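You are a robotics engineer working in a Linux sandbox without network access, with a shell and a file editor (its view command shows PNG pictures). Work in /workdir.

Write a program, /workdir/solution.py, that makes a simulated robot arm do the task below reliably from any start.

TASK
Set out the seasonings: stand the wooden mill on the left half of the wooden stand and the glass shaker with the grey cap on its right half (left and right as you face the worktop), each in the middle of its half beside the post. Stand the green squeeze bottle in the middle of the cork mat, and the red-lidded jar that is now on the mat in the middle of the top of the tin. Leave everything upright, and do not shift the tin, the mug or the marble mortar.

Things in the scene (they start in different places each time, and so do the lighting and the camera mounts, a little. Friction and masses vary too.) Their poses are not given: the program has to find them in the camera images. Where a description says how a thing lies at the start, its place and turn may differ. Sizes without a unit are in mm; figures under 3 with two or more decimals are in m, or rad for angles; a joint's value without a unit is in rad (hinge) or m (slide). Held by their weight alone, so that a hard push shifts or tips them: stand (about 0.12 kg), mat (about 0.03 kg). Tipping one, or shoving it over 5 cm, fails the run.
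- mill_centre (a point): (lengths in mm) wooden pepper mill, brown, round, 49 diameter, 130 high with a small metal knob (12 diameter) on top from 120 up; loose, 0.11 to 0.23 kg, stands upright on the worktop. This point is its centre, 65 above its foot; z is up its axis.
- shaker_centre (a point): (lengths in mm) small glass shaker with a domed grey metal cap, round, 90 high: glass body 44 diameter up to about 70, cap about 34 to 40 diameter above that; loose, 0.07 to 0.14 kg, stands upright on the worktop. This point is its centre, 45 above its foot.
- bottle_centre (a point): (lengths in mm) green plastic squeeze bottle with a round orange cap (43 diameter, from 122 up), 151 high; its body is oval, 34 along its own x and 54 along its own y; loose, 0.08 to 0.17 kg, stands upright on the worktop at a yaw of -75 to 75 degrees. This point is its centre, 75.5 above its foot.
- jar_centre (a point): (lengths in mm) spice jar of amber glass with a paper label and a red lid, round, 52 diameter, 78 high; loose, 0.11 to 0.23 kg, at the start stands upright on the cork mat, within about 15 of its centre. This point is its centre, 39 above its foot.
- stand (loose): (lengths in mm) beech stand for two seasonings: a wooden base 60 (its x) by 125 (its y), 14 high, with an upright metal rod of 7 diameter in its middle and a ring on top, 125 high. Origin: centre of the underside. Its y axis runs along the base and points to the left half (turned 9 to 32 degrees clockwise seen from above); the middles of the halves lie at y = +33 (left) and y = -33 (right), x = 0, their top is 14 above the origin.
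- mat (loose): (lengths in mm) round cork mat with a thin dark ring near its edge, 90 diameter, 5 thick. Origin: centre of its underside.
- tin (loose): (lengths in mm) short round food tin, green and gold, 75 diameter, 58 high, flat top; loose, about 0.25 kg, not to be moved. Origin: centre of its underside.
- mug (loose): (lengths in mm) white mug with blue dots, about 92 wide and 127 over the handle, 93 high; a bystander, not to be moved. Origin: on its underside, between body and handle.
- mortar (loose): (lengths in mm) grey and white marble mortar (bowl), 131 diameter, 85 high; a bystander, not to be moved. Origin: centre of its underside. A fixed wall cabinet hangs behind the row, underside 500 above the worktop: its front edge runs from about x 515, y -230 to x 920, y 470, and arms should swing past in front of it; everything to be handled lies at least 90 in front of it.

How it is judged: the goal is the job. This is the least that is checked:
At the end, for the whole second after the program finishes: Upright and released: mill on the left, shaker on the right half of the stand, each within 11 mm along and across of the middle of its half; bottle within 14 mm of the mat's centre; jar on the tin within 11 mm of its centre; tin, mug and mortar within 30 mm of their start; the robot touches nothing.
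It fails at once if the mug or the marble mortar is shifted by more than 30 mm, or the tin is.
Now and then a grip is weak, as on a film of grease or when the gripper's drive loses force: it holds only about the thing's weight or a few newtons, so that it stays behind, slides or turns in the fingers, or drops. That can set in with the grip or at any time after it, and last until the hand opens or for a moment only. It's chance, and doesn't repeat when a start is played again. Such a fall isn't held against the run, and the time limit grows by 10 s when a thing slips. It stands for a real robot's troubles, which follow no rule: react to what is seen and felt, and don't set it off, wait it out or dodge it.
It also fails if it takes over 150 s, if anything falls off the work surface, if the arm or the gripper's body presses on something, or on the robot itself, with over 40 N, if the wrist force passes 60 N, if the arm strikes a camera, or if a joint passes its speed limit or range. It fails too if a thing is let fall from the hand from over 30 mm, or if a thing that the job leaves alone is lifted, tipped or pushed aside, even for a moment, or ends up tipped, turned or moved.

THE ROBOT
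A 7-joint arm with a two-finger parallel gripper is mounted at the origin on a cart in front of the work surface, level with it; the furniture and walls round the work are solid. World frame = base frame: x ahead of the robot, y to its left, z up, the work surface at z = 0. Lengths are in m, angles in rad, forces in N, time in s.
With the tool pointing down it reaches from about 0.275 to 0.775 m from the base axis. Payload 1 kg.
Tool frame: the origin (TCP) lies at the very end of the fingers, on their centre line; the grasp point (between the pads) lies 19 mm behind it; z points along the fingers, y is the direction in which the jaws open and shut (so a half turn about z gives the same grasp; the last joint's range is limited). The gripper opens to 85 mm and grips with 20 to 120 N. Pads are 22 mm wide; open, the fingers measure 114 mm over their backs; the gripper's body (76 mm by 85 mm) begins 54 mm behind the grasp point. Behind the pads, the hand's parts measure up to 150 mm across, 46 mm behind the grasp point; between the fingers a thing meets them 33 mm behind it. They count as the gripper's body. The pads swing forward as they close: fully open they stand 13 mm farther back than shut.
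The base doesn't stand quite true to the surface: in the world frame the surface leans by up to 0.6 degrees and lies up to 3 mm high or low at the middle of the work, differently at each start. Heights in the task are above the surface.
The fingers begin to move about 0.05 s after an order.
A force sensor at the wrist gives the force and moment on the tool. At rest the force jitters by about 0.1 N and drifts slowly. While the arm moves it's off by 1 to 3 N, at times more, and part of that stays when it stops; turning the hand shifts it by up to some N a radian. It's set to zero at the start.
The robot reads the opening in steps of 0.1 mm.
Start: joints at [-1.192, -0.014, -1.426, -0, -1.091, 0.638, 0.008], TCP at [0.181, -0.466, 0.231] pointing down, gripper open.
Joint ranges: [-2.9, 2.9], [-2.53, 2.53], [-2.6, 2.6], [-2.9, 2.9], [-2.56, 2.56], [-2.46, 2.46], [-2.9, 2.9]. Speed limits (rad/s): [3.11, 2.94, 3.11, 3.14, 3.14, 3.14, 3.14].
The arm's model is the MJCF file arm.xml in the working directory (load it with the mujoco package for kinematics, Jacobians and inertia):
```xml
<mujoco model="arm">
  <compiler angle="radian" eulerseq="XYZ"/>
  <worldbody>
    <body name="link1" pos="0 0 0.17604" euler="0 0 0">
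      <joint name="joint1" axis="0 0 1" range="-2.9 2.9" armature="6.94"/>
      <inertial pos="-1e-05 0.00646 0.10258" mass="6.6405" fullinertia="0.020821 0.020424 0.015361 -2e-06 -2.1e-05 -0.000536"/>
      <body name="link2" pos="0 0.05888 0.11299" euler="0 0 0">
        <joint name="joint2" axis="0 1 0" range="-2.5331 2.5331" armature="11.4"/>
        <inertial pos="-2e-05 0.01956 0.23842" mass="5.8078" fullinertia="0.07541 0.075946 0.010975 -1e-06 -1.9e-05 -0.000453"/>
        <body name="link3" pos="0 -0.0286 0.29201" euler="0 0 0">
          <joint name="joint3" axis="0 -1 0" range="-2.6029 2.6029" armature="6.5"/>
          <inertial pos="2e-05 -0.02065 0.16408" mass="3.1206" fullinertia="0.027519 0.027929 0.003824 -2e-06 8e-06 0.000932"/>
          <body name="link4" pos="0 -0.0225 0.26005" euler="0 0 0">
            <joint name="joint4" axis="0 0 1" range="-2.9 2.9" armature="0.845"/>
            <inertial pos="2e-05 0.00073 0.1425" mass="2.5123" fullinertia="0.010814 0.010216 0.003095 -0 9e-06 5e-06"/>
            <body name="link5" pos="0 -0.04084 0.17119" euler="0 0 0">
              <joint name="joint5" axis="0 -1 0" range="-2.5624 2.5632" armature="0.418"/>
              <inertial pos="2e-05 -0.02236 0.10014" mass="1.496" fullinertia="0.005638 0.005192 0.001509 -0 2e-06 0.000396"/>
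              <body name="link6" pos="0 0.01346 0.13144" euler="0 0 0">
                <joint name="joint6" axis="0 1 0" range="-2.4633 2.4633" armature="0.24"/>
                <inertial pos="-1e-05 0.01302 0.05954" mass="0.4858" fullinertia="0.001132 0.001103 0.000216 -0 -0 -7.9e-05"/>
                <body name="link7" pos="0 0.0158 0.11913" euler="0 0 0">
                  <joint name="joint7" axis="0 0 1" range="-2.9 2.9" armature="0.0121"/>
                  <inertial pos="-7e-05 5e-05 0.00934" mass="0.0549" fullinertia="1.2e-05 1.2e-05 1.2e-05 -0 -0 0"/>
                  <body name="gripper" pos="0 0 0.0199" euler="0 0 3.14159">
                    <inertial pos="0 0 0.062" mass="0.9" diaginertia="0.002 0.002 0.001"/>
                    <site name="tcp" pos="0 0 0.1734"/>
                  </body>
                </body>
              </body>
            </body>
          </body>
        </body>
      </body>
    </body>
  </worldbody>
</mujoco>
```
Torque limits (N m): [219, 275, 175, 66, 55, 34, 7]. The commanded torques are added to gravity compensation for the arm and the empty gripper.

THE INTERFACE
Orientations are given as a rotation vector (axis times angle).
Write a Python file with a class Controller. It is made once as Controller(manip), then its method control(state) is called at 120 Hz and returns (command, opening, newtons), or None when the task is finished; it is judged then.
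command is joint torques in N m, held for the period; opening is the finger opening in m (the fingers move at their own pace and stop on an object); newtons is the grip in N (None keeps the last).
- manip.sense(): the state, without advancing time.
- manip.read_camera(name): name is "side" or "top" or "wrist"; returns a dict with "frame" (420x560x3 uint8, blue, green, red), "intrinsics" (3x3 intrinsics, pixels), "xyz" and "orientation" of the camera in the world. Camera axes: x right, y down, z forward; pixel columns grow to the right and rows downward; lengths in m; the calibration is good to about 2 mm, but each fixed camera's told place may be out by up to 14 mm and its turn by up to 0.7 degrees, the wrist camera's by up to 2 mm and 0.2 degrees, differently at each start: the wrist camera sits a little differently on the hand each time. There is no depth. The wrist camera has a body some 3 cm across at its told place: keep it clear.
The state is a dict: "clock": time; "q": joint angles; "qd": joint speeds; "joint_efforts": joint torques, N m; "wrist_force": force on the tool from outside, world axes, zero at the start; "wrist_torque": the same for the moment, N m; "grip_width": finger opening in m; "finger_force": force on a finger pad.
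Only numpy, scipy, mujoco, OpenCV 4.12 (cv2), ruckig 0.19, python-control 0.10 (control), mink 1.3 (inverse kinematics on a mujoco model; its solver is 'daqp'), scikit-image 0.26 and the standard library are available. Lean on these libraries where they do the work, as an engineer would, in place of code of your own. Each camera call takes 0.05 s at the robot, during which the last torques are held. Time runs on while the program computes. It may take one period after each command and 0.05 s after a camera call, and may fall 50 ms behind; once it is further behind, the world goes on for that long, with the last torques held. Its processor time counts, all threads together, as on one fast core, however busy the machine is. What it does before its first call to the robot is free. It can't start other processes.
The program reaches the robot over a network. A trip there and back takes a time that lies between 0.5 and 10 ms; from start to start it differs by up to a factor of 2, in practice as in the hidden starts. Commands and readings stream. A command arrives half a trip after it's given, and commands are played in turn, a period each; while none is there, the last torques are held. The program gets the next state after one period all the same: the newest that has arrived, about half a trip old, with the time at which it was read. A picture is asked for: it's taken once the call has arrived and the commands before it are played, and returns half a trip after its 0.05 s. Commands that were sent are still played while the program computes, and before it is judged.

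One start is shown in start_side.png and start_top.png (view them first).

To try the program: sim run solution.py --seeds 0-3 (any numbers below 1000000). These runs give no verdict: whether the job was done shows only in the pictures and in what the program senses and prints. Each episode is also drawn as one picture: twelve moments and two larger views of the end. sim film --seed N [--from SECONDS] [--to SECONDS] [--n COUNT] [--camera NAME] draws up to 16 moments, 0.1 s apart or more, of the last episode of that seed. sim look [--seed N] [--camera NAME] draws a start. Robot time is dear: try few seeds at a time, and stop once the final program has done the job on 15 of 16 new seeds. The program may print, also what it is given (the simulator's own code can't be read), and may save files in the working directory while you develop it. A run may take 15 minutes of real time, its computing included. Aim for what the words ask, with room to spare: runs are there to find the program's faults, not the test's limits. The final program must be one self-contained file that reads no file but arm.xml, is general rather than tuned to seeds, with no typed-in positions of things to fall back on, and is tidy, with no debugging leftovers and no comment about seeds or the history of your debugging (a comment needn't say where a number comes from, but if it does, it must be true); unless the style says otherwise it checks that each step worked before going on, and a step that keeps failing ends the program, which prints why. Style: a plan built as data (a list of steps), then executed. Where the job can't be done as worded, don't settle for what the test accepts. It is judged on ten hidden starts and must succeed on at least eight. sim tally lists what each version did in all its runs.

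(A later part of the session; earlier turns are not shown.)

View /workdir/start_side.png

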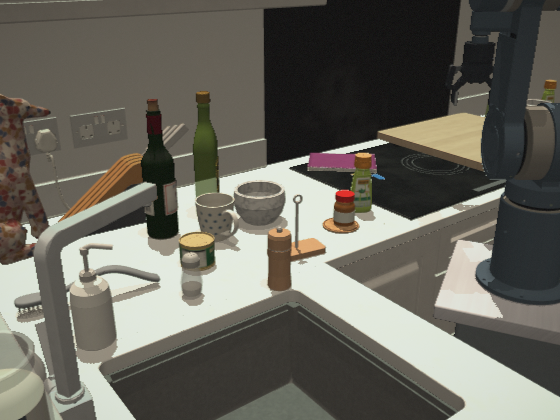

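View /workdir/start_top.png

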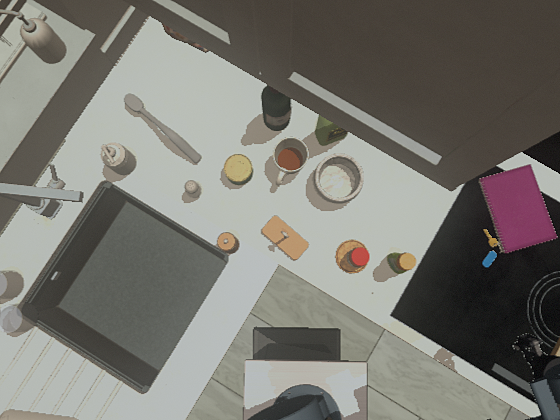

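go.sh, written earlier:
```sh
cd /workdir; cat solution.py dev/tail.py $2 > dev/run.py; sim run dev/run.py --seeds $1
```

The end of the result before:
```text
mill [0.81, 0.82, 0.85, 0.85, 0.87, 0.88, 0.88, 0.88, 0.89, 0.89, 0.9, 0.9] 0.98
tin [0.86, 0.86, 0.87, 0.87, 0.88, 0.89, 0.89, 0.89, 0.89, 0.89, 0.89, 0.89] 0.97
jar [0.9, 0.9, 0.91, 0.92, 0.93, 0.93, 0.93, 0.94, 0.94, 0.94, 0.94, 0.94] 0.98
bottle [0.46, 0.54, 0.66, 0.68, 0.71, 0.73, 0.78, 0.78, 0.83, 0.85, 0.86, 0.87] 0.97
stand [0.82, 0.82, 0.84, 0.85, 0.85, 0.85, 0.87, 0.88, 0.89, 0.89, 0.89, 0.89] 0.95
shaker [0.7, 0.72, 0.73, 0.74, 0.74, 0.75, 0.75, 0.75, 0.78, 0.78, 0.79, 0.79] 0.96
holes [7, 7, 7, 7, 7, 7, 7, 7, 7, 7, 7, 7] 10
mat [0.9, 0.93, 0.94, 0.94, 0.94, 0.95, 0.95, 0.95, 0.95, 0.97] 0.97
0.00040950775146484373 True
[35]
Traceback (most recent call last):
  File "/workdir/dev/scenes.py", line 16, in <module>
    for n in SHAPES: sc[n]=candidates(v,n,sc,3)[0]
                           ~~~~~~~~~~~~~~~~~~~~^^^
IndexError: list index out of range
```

```bash
cd /workdir; sed -i 's/for n in SHAPES: sc\[n\]=candidates(v,n,sc,3)\[0\]/for n in ("jar","tin","stand","mortar","mug","mill","bottle","shaker"): sc[n]=candidates(v,n,sc,3)[0]\n    sc["mat"]=Pose(sc["jar"].xy)/' dev/scenes.py; cp data/scenes.pkl data/scenes0.pkl; python dev/scenes.py >/dev/null; python - <<'E'
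import sys,pickle,glob;sys.path.insert(0,'.')
from solution import *
A,B=[pickle.load(open(f'data/scenes{k}.pkl','rb')) for k in('0','')]
print([(k+1,n) for k in range(60) for n in SHAPES if n!='mat' and np.linalg.norm(A[k][n].xy-B[k][n].xy)>.01])
# false positives: search for each thing in close-ups of other things
from collections import Counter
C=Counter()
for fn in glob.glob('data/r_*.pkl'):
    pics,meas,L,said=pickle.load(open(fn,'rb'));first={}
    for n,g,sp,r,i in meas[:6]:first[n]=r[0]
    for n,g,sp,r,i in meas[:6]:
        for m in PLACES:
            if m!=n:
                p=measure(View(pics[i]),m,Pose(g[0]),.08);C['all']+=1
                if p and np.linalg.norm(p.xy-first[m])>.015:C[m,n]+=1
print(C)
E
cat > dev/fake.py <<'E'

_D=Controller
class Controller(_D):
    seen=()
    def carry(s,name,end,yaw):
        s.tw=None
        if name not in s.seen:s.seen+=(name,);s.tw=s.arm.state['clock']+[1.3,.2,1.6,1.1][len(s.seen)-1]
        try:yield from super().carry(name,end,yaw)
        finally:s.tw=None
    tw=None
    def control(s,st):
        if s.tw and 0<st['clock']-s.tw<.2:st=dict(st,finger_force=10.)
        return super().control(st)
E
bash dev/go.sh 8 dev/fake.py;bash dev/go.sh 35 dev/fake.py
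```

```text
[]
Counter({'all': 220, ('bottle', 'tin'): 10, ('bottle', 'stand'): 8, ('bottle', 'shaker'): 5, ('bottle', 'mill'): 4, ('bottle', 'jar'): 4, ('mill', 'shaker'): 1, ('shaker', 'jar'): 1, ('mill', 'bottle'): 1})
seed 8: ran (110.34 s, 0.65 s of it while the program computed)
  peaks (forces smoothed over 0.04 s; joint_speed as a share of its limit): {'wrist_N': 26.31, 'joint_speed': 0.61}
  printed:
    [ 24.7 s] put shaker: the grip on the shaker went weak, so it was set down
    [ 40.6 s] the shaker stands 0.5 mm from its place
    [ 50.0 s] put mill: the grip on the mill went weak, so it was set down
    [ 63.9 s] the mill stands 0.4 mm from its place
    [ 78.5 s] the jar stands 0.3 mm from its place
    [ 87.0 s] put bottle: the grip on the bottle went weak, so it was set down
    [101.8 s] the bottle stands 0.6 mm from its place
    [104.1 s] the jar stands 0.3 mm from its place
    [106.9 s] the mill stands 1.4 mm from its place
    [109.0 s] the shaker stands 1.0 mm from its place
    [109.0 s] all four things are in place
    data/r_322935.pkl
seed 8 drawn, picture: /workdir/pics/film_14_8.png
1 run
seed 35: ran (124.7 s, 0.72 s of it while the program computed)
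  peaks (forces smoothed over 0.04 s; joint_speed as a share of its limit): {'wrist_N': 23.64, 'joint_speed': 0.61}
  printed:
    [ 26.6 s] put shaker: the grip on the shaker went weak, so it was set down
    [ 43.1 s] the shaker stands 1.3 mm from its place
    [ 52.5 s] put jar: the grip on the jar went weak, so it was set down
    [ 66.2 s] the jar stands 0.1 mm from its place
    [ 78.3 s] put bottle: the grip on the bottle went weak, so it was set down
    [ 90.2 s] the bottle stands 0.6 mm from its place
    [100.8 s] put mill: the grip on the mill went weak, so it was set down
    [115.1 s] the mill stands 0.4 mm from its place
    [117.9 s] the bottle stands 1.0 mm from its place
    [120.6 s] the jar stands 0.1 mm from its place
    [123.4 s] the shaker stands 1.5 mm from its place
    [123.4 s] all four things are in place
    data/r_339575.pkl
seed 35 drawn, picture: /workdir/pics/film_15_35.png
1 run
```

```bash
cd /workdir; PYTHONPATH=dev python - <<'E'
from ed import *
between('def measure(','def candidates(','''def measure(view, name, guess, spread, others=()):
    """Pose of an upright thing within spread of the guess in a close view, or None.
    others are the centres of things that mustn't be mistaken for it."""
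    shape = SHAPES[name]
    points = grid(guess.xy, shape.radius + spread, 0.001)
    yaws = guess.yaw + np.radians(np.arange(-10, 11, 2) if name == "stand" else [0])
    score, yaw = match(view, shape, points, guess.base, yaws)
    distance = np.linalg.norm(points - guess.xy, axis=-1)
    score *= (distance < spread) * (1 - distance / 0.25)
    for xy in others:
        score *= np.linalg.norm(points - xy, axis=-1) > 0.04
    for index in peaks(score, 3):
        if score[index] > CLOSE_SCORE:
            pose = refine(view, shape, Pose(points[index], yaw[index], guess.base))
            if name != "shaker" or count_holes(view, pose) >= 4:
                return pose
    return None


''')
rep('def look(self, name, guess, yaw, spreads)','def look(self, name, guess, yaw, spread)')
rep('''        for side in (yaw,''','''        others = [pose.xy for other, pose in self.scene.items() if other != name and {name, other} <= PLACES.keys()]
        for side in (yaw,''')
rep('''            for spread in spreads:
                pose = measure(view, name, guess, spread)
                yield
                if pose:
                    return pose
''','''            pose = measure(view, name, guess, spread, others)
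            yield
            if pose:
                return pose
''')
rep('[0.045]','0.045');rep('[0.025, 0.08]','0.07 if name in PLACES else 0.03')
save()
s=open('dev/tail.py').read().replace('def measure(view,name,guess,spread):','def measure(view,name,guess,spread,others=()):').replace('_measure(view,name,guess,spread)','_measure(view,name,guess,spread,others)')
open('dev/tail.py','w').write(s)
E
python - <<'E'
import sys,pickle,glob;sys.path.insert(0,'.')
from solution import *
from collections import defaultdict
D=defaultdict(list)
for fn in glob.glob('data/r_*.pkl'):
    pics,meas,L,said=pickle.load(open(fn,'rb'))
    for k,(n,g,sp,r,i) in enumerate(meas):
        if sp==.015:D['slant '+n].append(round(1e3*np.linalg.norm(r[0]-g[0]),1))
        elif n in PLACES and r:
            G=grid(r[0],SHAPES[n].radius+.07,.001);sc=match(View(pics[i]),SHAPES[n],G,g[2],[0])[0];d=np.linalg.norm(G-r[0],axis=-1);sc*=(d<.07)*(1-d/.25)
            D[n].append((round(float(sc[d<.006].max()-sc[d>.01].max()),2),round(float(sc[d<.006].max()),2)))
for n in D:print(n,[float(x) for x in sorted(D[n])] if 'sl' in n else sorted(D[n])[:8])
E
cat > dev/drop.py <<'E'

_D=Controller
class Controller(_D):
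    seen=()
    def carry(s,name,end,yaw):
        s.tw=None
        if name not in s.seen:s.seen+=(name,);s.tw=s.arm.state['clock']+[1.3,1.2,1.5,1.2][len(s.seen)-1]
        try:yield from super().carry(name,end,yaw)
        finally:s.tw=None
    tw=None
    def control(s,st):
        r=super().control(st)
        if s.tw and st['clock']<s.tw:s.w=st['grip_width']
        if r and s.tw and 0<st['clock']-s.tw<.18:r=(r[0],s.w+.002,r[2])
        return r
E
bash dev/go.sh 12 dev/drop.py
```

```text
mill [(0.51, 0.85), (0.55, 0.88), (0.57, 0.87), (0.6, 0.82), (0.61, 0.9), (0.62, 0.81), (0.67, 0.82), (0.67, 0.87)]
shaker [(0.28, 0.78), (0.32, 0.7), (0.36, 0.83), (0.36, 0.83), (0.39, 0.75), (0.39, 0.8), (0.4, 0.74), (0.4, 0.75)]
jar [(0.43, 0.93), (0.48, 0.95), (0.5, 0.96), (0.51, 0.88), (0.52, 0.89), (0.52, 0.89), (0.52, 0.89), (0.52, 0.96)]
bottle [(0.17, 0.45), (0.22, 0.37), (0.31, 0.53), (0.45, 0.67), (0.46, 0.67), (0.47, 0.7), (0.47, 0.72), (0.48, 0.78)]
slant shaker [0.1, 0.4, 0.6, 0.7, 0.7, 0.8, 1.0, 1.3]
slant jar [0.4, 0.5, 0.5, 0.6, 1.3, 1.6, 1.8]
slant bottle [0.2, 0.2, 0.3, 0.4, 0.4, 0.5, 0.9]
slant mill [2.4, 2.8, 2.9, 3.1, 3.2, 3.6, 3.8]
seed 12: ran (95.57 s, 0.64 s of it while the program computed)
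  peaks (forces smoothed over 0.04 s; joint_speed as a share of its limit): {'wrist_N': 24.82, 'joint_speed': 0.61}
  printed:
    [ 24.8 s] the jar stands 0.1 mm from its place
    [ 31.4 s] put bottle: the bottle slipped out of the fingers
    [ 34.2 s] put bottle: the bottle isn't standing upright
    [ 43.2 s] the bottle stands 4.5 mm from its place
    [ 58.1 s] the shaker stands 1.4 mm from its place
    [ 68.4 s] put mill: the mill slipped out of the fingers
    [ 85.7 s] the mill stands 2.2 mm from its place
    [ 87.8 s] the shaker stands 1.7 mm from its place
    [ 90.8 s] the bottle stands 2.2 mm from its place
    [ 94.3 s] the jar stands 0.2 mm from its place
    [ 94.3 s] all four things are in place
    data/r_309558.pkl
seed 12 drawn, picture: /workdir/pics/film_16_12.png
1 run
```

```bash
cd /workdir; python - <<'E'
import sys,pickle,glob;sys.path.insert(0,'.')
from solution import *
pics,meas,L,said=pickle.load(open('data/r_309558.pkl','rb'));out=[]
for n,g,sp,r,i in meas:
    if n in('bottle','mat','mill'):print(n,sp,np.round(g[0]*1e3,1),g[2],r and np.round(r[0]*1e3,1))
    if n=='bottle':out.append(pics[i]['frame'][:340,100:460])
while len(out)%4:out.append(0*out[0])
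cv2.imwrite('m2.png',np.vstack([np.hstack(out[i:i+4]) for i in range(0,len(out),4)]))
E
```

View /workdir/m2.png

```text
bottle 0.045 [513.7 184.3] 0.0 [512.3 188.1]
mill 0.045 [626.3 351.4] 0.0 [624.  353.2]
mat 0.03 [613.7 188.7] 0.0 [618.1 191.8]
bottle 0.07 [511.8 187.4] 0.0 [511.8 187.4]
bottle 0.015 [511.8 187.4] 0.0 [511.3 187.9]
bottle 0.07 [618.  191.8] 0.005 [611.  182.9]
bottle 0.015 [611.  182.9] 0.005 [594.9 188.9]
bottle 0.07 [611.  182.9] 0.005 [599.3 187. ]
bottle 0.015 [599.3 187. ] 0.005 [599.7 187.1]
bottle 0.07 [618.1 191.8] 0.005 [622.4 190.5]
bottle 0.015 [622.4 190.5] 0.005 [621.3 190.8]
mill 0.07 [623.5 352.5] 0.0 [623.3 352.7]
mill 0.015 [623.3 352.7] 0.0 [625.1 354.5]
mill 0.07 [568.  292.7] 0.0 [572.9 298. ]
mill 0.015 [572.9 298. ] 0.0 [575.4 297. ]
mill 0.07 [470.7 -19.3] 0.014 [472.  -17.5]
mill 0.015 [472.  -17.5] 0.014 [472.9 -16.6]
bottle 0.07 [622.4 190.5] 0.005 [620.1 190.8]
bottle 0.015 [620.1 190.8] 0.005 [621.2 190.8]
```

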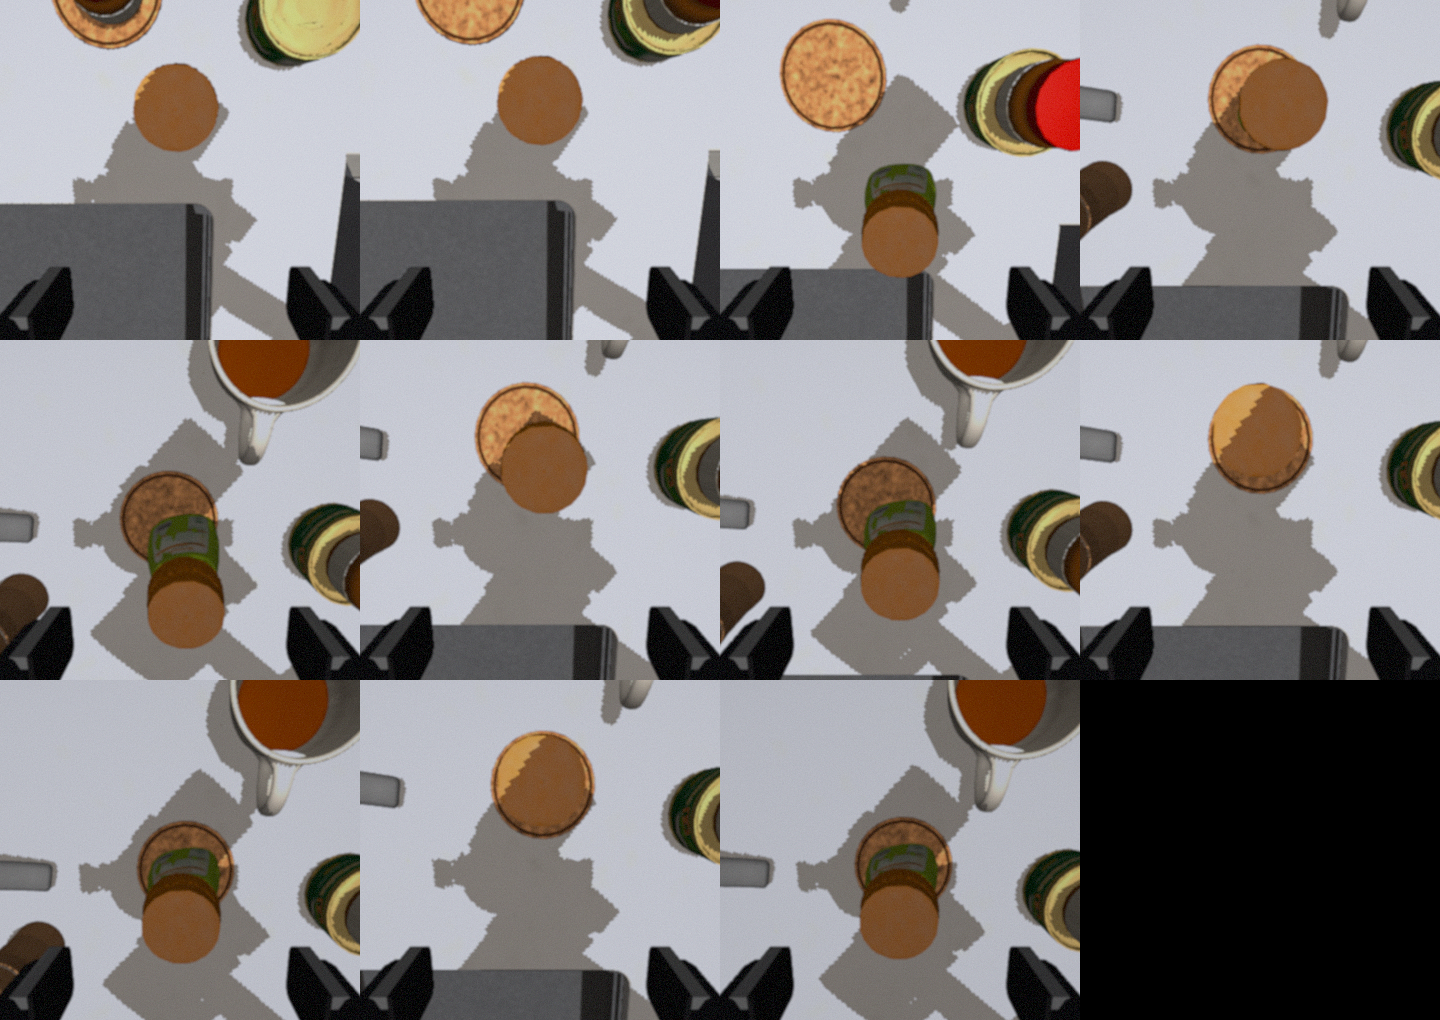

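```bash
cd /workdir; python - <<'E'
import sys,pickle,glob;sys.path.insert(0,'.')
from solution import *
R=[pickle.load(open(f,'rb')) for f in glob.glob('data/r_*.pkl')]
base=SHAPES['mill']
for z,rad in((.12,.0225),(.12,.0215),(.116,.023),(.113,.023),(.11,.0232),(.124,.021)):
    SHAPES['mill']=replace(base,face_z=z,face=circle(rad));o=[]
    for pics,meas,L,said in R:
        for k,(n,g,sp,r,i) in enumerate(meas):
            if sp==.015 and n=='mill':
                a=measure(View(pics[meas[k-1][4]]),n,Pose(*g),.015);v=View(pics[i]);b=measure(v,n,Pose(*g),.015);u=v.xyz[:2]-g[0];o.append((b.xy-a.xy)@u/np.linalg.norm(u)*1e3)
    print(z,rad,np.round(o,1))
E
```

```text
0.12 0.0225 [3.8 3.6 3.3 2.6 2.7 1.3 2.9 2.9 4.  2.3]
0.12 0.0215 [ 1.3  1.2  1.9  0.2  0.3 -1.   0.6  0.5  1.8  2.3]
0.116 0.023 [ 2.5  2.3  1.9  1.3  1.3 -0.2  1.6  1.5  2.7  0.9]
0.113 0.023 [ 1.5  1.3  0.9  0.3  0.3 -1.3  0.6  0.6  0.6 -0.1]
0.11 0.0232 [ 0.5  0.4 -0.1 -0.7 -0.7 -2.4 -0.4 -0.4 -0.4 -1.3]
0.124 0.021 [2.8 2.6 2.4 1.5 1.7 0.5 2.  1.9 3.1 3.7]
```

```bash
cd /workdir; PYTHONPATH=dev python - <<'E'
from ed import *
rep('0.120, circle(0.0225)','0.120, circle(0.0216)')
rep('''        for side in (yaw, yaw - np.copysign(0.9, yaw)):
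            view = yield from self.view_from(guess.xy - CAMERA_OFFSET * unit(side), side)
''','''        for side in (yaw, yaw - np.copysign(0.9, yaw)):
            xy = guess.xy - CAMERA_OFFSET * unit(side)
            if name == "bottle" and guess.base > 0:  # from straight above, its cap blends into the cork
                across = unit(side + np.pi / 2)
                xy += np.copysign(0.06, across @ (FORWARD - 0.2 * ALONG)) * across
            view = yield from self.view_from(xy, side)
''')
save()
E
python dev/scenes.py >/dev/null; python - <<'E'
import sys,pickle,glob;sys.path.insert(0,'.')
from solution import *
A,B=[pickle.load(open(f'data/scenes{k}.pkl','rb')) for k in('0','')]
print([(k+1,n) for k in range(60) for n in SHAPES if n!='mat' and np.linalg.norm(A[k][n].xy-B[k][n].xy)>.01])
E
python dev/scores.py data/r_*.pkl; sed -i 's/\[1.3,1.2,1.5,1.2\]/[1.15,1.1,1.2,1.1]/' dev/drop.py; echo 'SEAT["mill"]=0.033' > dev/seat.py; bash dev/go.sh 13 dev/seat.py | tee out.txt; python dev/plot.py $(grep -o 'data/r_.*pkl' out.txt);  bash dev/go.sh 14-15 dev/drop.py
```

```text
[]
shaker [0.39, 0.55, 0.69, 0.7, 0.72, 0.72, 0.73, 0.73, 0.74, 0.74, 0.75, 0.75] 0.96
holes [0, 0, 7, 7, 7, 7, 7, 7, 7, 7, 7, 7] 11
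stand [0.82, 0.82, 0.84, 0.85, 0.85, 0.85, 0.86, 0.86, 0.87, 0.88, 0.88, 0.89] 0.95
tin [0.86, 0.86, 0.87, 0.87, 0.88, 0.89, 0.89, 0.89, 0.89, 0.89, 0.89, 0.89] 0.97
bottle [0.38, 0.46, 0.54, 0.6, 0.62, 0.66, 0.68, 0.68, 0.71, 0.73, 0.77, 0.78] 0.97
jar [0.87, 0.87, 0.88, 0.89, 0.9, 0.9, 0.9, 0.9, 0.91, 0.91, 0.91, 0.91] 0.98
mill [0.69, 0.78, 0.84, 0.84, 0.84, 0.85, 0.86, 0.87, 0.87, 0.88, 0.88, 0.88] 0.97
mat [0.9, 0.92, 0.93, 0.93, 0.93, 0.94, 0.94, 0.94, 0.94, 0.95, 0.95, 0.95] 0.97
seed 13: ran (81.77 s, 0.64 s of it while the program computed)
  peaks (forces smoothed over 0.04 s; joint_speed as a share of its limit): {'wrist_N': 24.62, 'joint_speed': 0.61}
  printed:
    [ 26.3 s] the shaker stands 1.4 mm from its place
    [ 39.9 s] the mill stands 1.1 mm from its place
    [ 48.5 s] put jar: the grip on the jar went weak, so it was set down
    [ 61.1 s] the jar stands 0.6 mm from its place
    [ 73.3 s] the bottle stands 0.5 mm from its place
    [ 75.4 s] the jar stands 0.5 mm from its place
    [ 78.3 s] the mill stands 1.2 mm from its place
    [ 80.5 s] the shaker stands 1.5 mm from its place
    [ 80.5 s] all four things are in place
    data/r_351296.pkl
seed 13 drawn, picture: /workdir/pics/film_17_13.png
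1 run
seed 14: ran (81.38 s, 0.92 s of it while the program computed)
  peaks (forces smoothed over 0.04 s; joint_speed as a share of its limit): {'wrist_N': 26.26, 'joint_speed': 0.61}
  printed:
    [ 25.3 s] put jar: the grip on the jar went weak, so it was set down
    [ 38.5 s] the jar stands 0.3 mm from its place
    [ 54.0 s] the shaker stands 0.6 mm from its place
    [ 61.3 s] put mill: the mill slipped out of the fingers
    [ 67.4 s] put mill: the mill isn't seen standing where it should be
    [ 71.6 s] put mill: the mill isn't seen standing where it should be
    [ 75.8 s] put mill: the mill isn't seen standing where it should be
    [ 80.1 s] put mill: the mill isn't seen standing where it should be
    [ 80.1 s] giving up after 5 attempts to put mill: the mill isn't seen standing where it should be
    data/r_310813.pkl
seed 15: ran (52.53 s, 0.84 s of it while the program computed)
  peaks (forces smoothed over 0.04 s; joint_speed as a share of its limit): {'wrist_N': 17.6, 'joint_speed': 0.61}
  printed:
    [ 27.1 s] the shaker stands 0.2 mm from its place
    [ 33.7 s] put mill: the mill slipped out of the fingers
    [ 38.4 s] put mill: the mill isn't seen standing where it should be
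    [ 42.6 s] put mill: the mill isn't seen standing where it should be
    [ 46.9 s] put mill: the mill isn't seen standing where it should be
    [ 51.2 s] put mill: the mill isn't seen standing where it should be
    [ 51.2 s] giving up after 5 attempts to put mill: the mill isn't seen standing where it should be
    data/r_324296.pkl
seed 14 drawn, picture: /workdir/pics/film_19_14.png
seed 15 drawn, picture: /workdir/pics/film_19_15.png
2 run
```

View /workdir/pics/film_19_14.png

View /workdir/pics/film_19_15.png

```bash
cd /workdir; sim film --seed 14 --from 60.9 --to 62.6 --n 16;  sim film --seed 15 --from 33.3 --to 35 --n 16; python dev/plot.py data/r_351296.pkl 33 50; python dev/crops.py data/r_351296.pkl
```

View /workdir/m.png

View /workdir/m2.png

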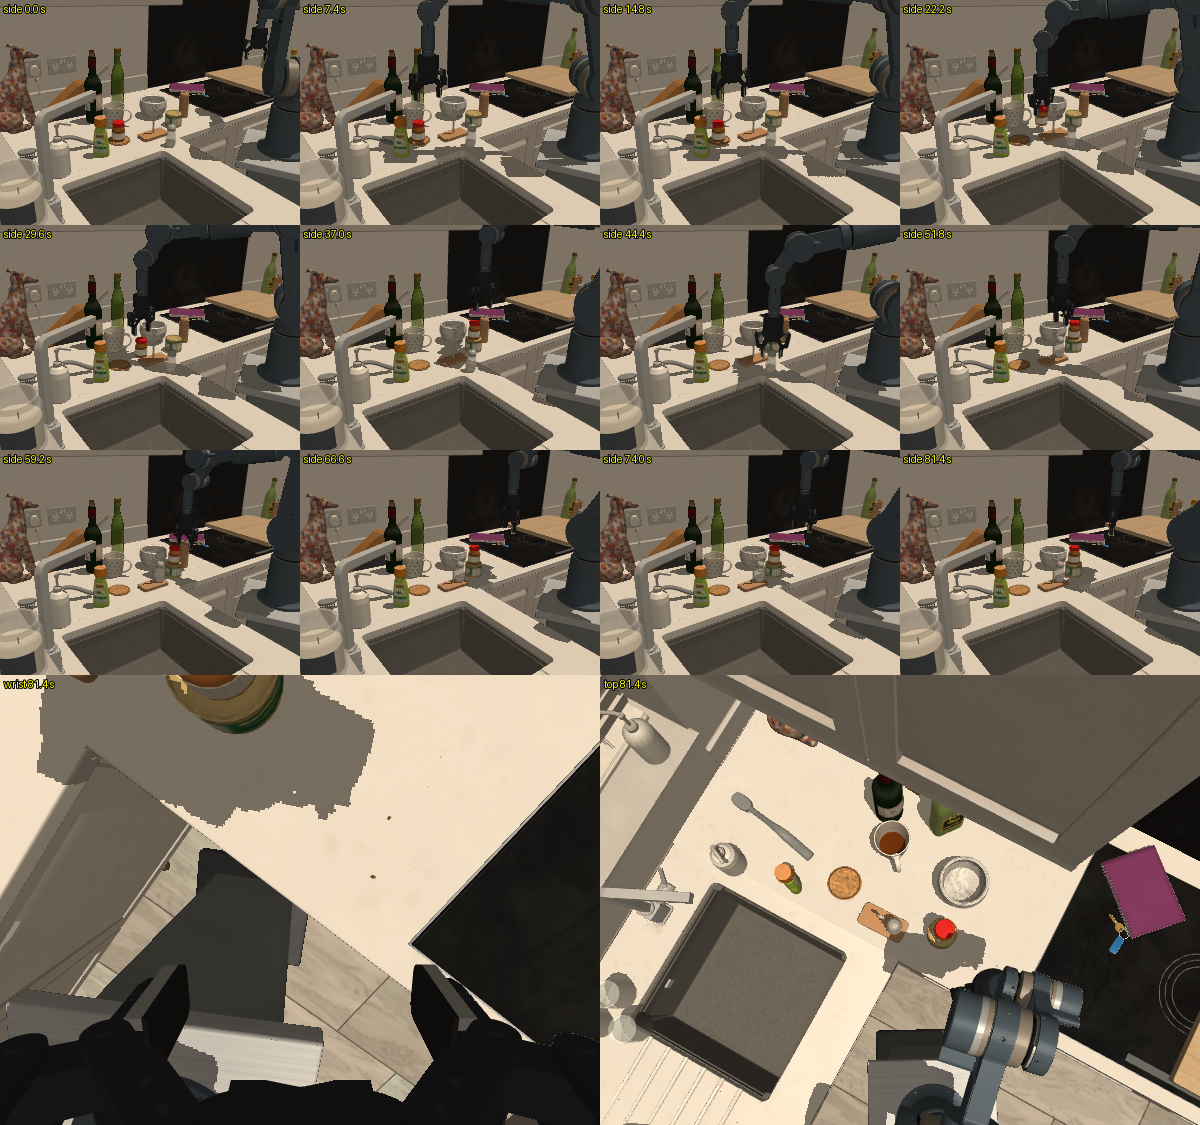

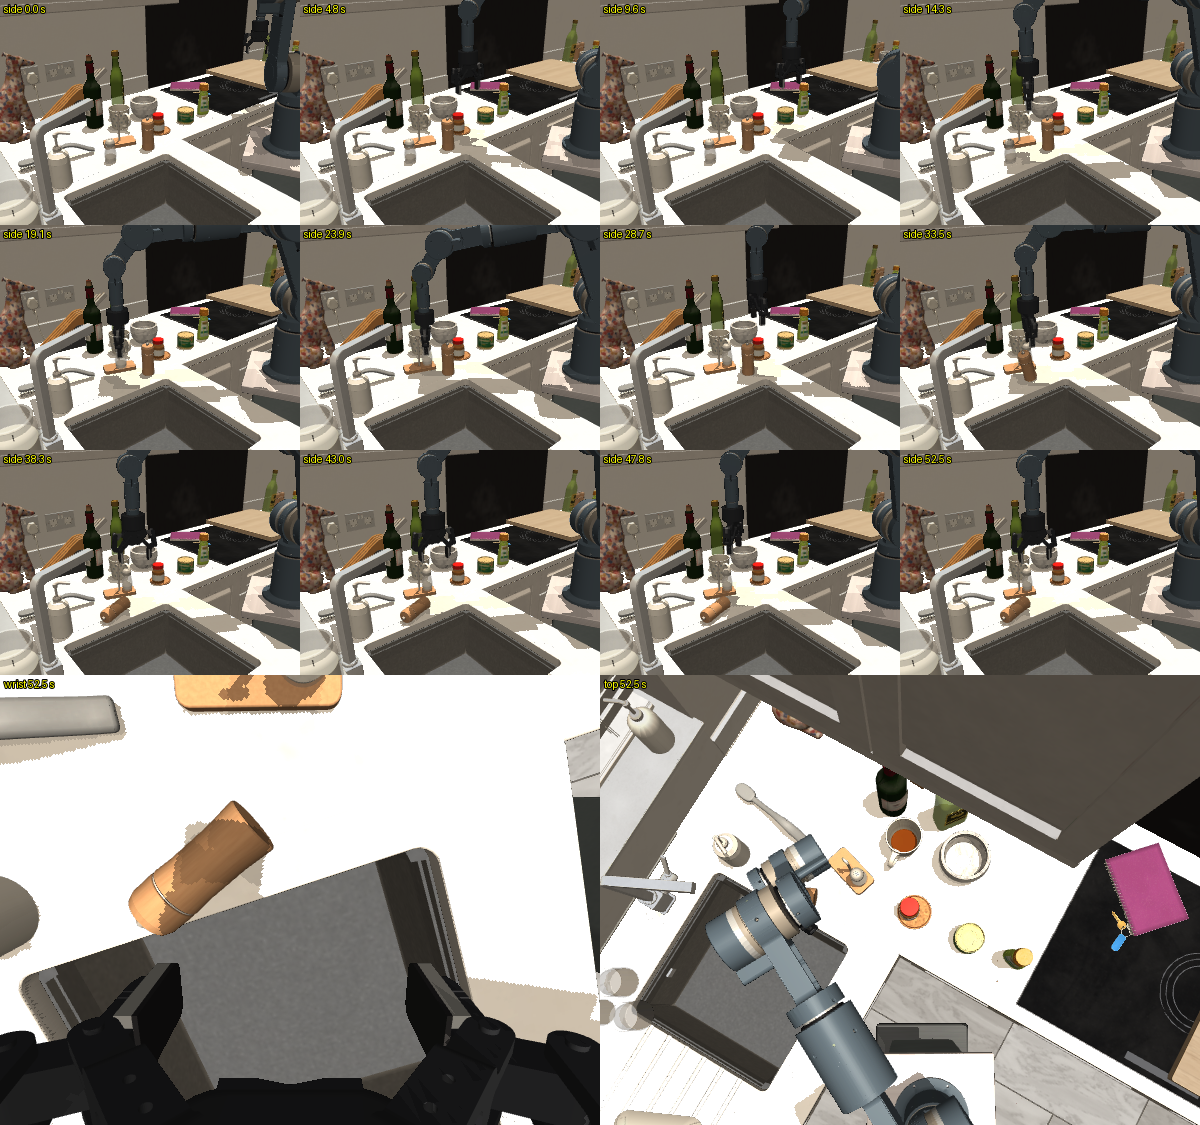

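```text
picture: /workdir/pics/part_0_14.png
picture: /workdir/pics/part_1_15.png
```

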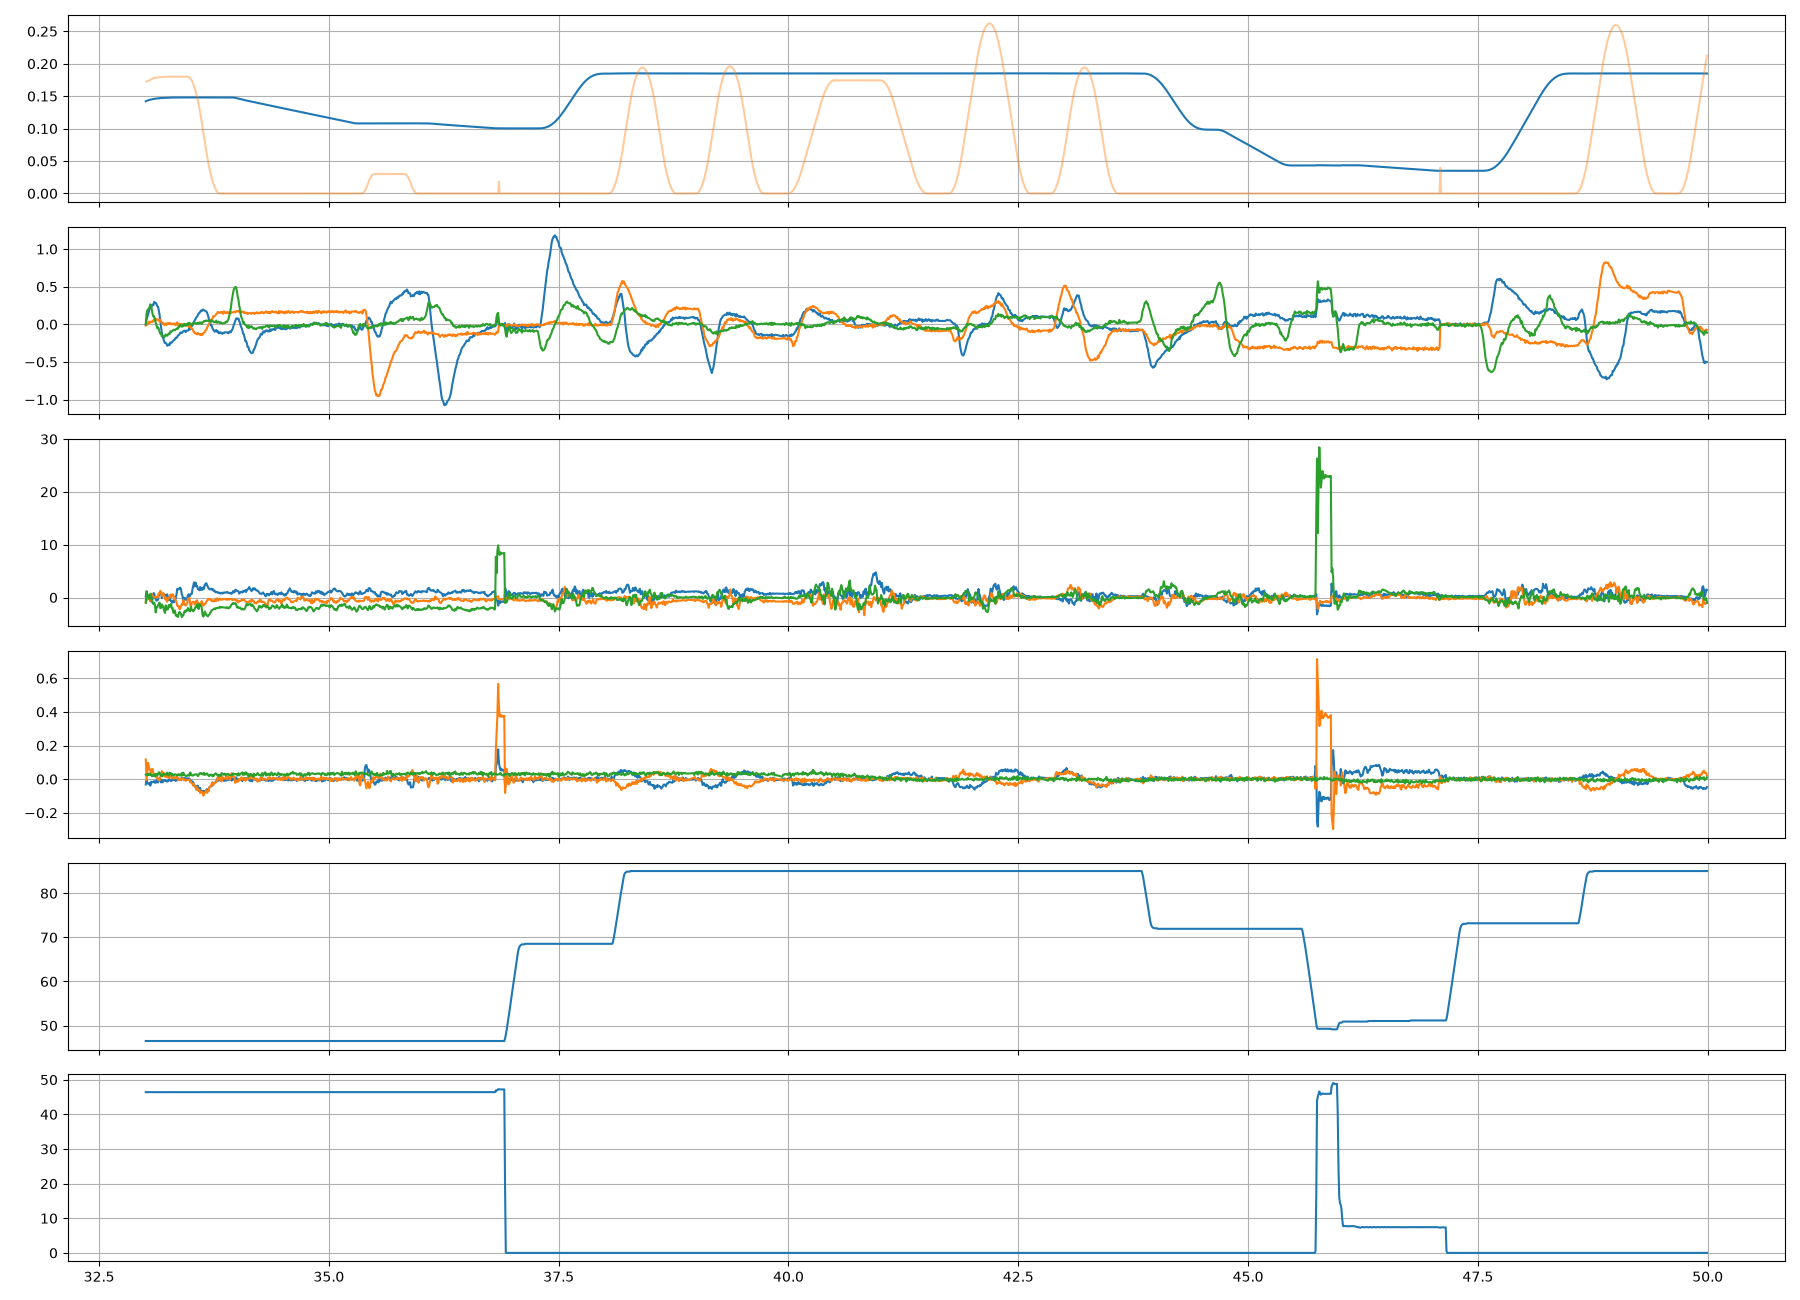

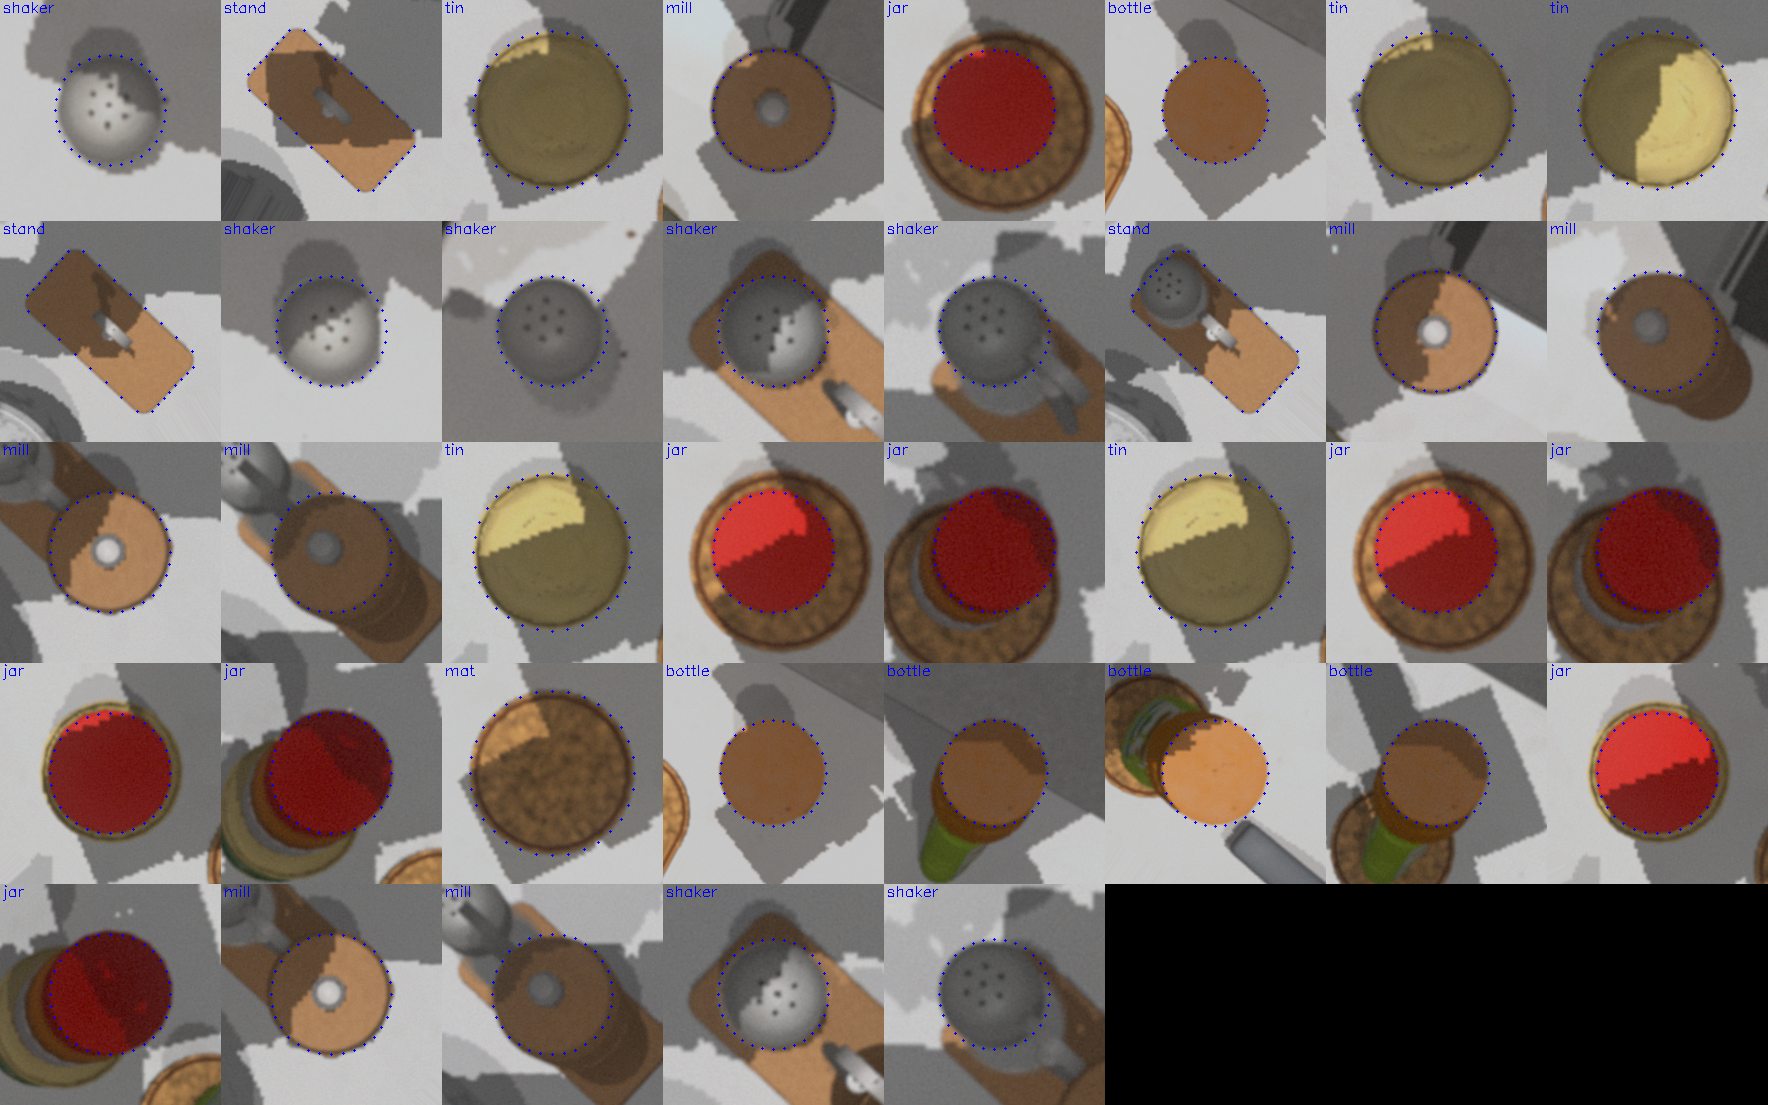

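View /workdir/pics/part_1_15.png

```bash
cd /workdir; sim film --seed 15 --from 32.9 --to 33.7 --n 9; sim film --seed 15 --from 32.9 --to 33.7 --n 9 --camera wrist; python dev/plot.py data/r_324296.pkl 31.5 34.5; python - <<'E'
import pickle,numpy as np
for f in('351296','310813'):
  pics,meas,L,said=pickle.load(open(f'data/r_{f}.pkl','rb'))
  for n,g,sp,r,i in meas:
    if n in('shaker','mill','stand') and sp!=.015 and r:print(n,np.round(r[0]*1e3,1),round(r[1],3))
E
```

View /workdir/m.png

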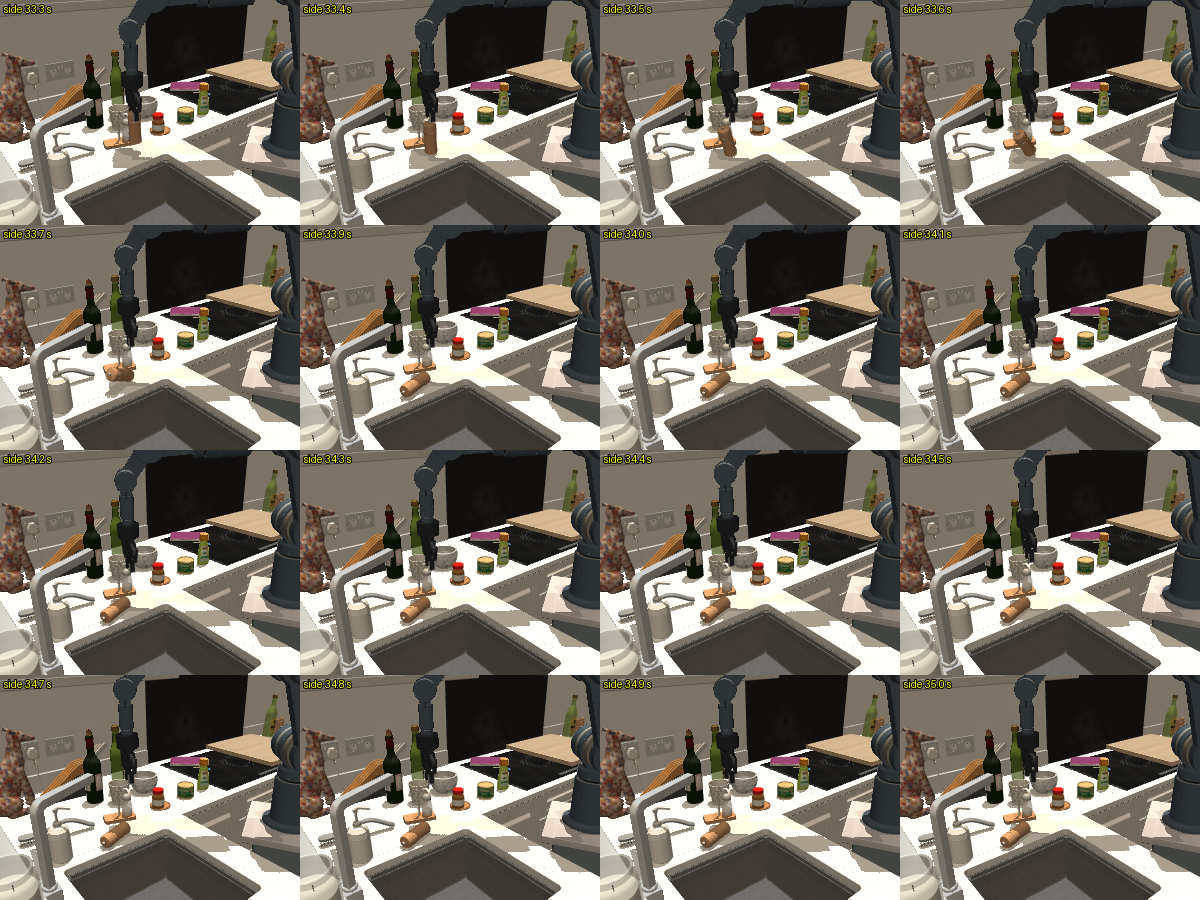

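```text
picture: /workdir/pics/part_2_15.png
picture: /workdir/pics/part_3_15.png
shaker [ 387.2 -198.1] 1.096
stand [502.7 -12.4] 0.826
mill [460.9 213.8] 1.059
stand [503.3 -11.9] 0.825
shaker [ 388.3 -196.7] 1.169
shaker [479.7 -36.8] 0.034
stand [503.4 -11.8] 0.824
mill [461.3 214.1] 1.047
mill [526.8  12.9] 0.037
mill [526.9  12.9] 0.085
shaker [479.8 -36.9] 0.067
mill [ 451.3 -151. ] 1.066
shaker [402.7 158.1] 1.063
stand [497.3 113.5] 1.064
stand [498.2 112.7] 1.064
shaker [403.9 157.7] 1.098
shaker [481.5  83.7] 0.063
stand [498.1 112.5] 1.068
mill [ 451.8 -152.3] 0.971
stand [498.2 112.8] 1.065
stand [498.2 112.9] 1.066
stand [498.2 112.9] 1.065
stand [498.2 112.8] 1.065
```

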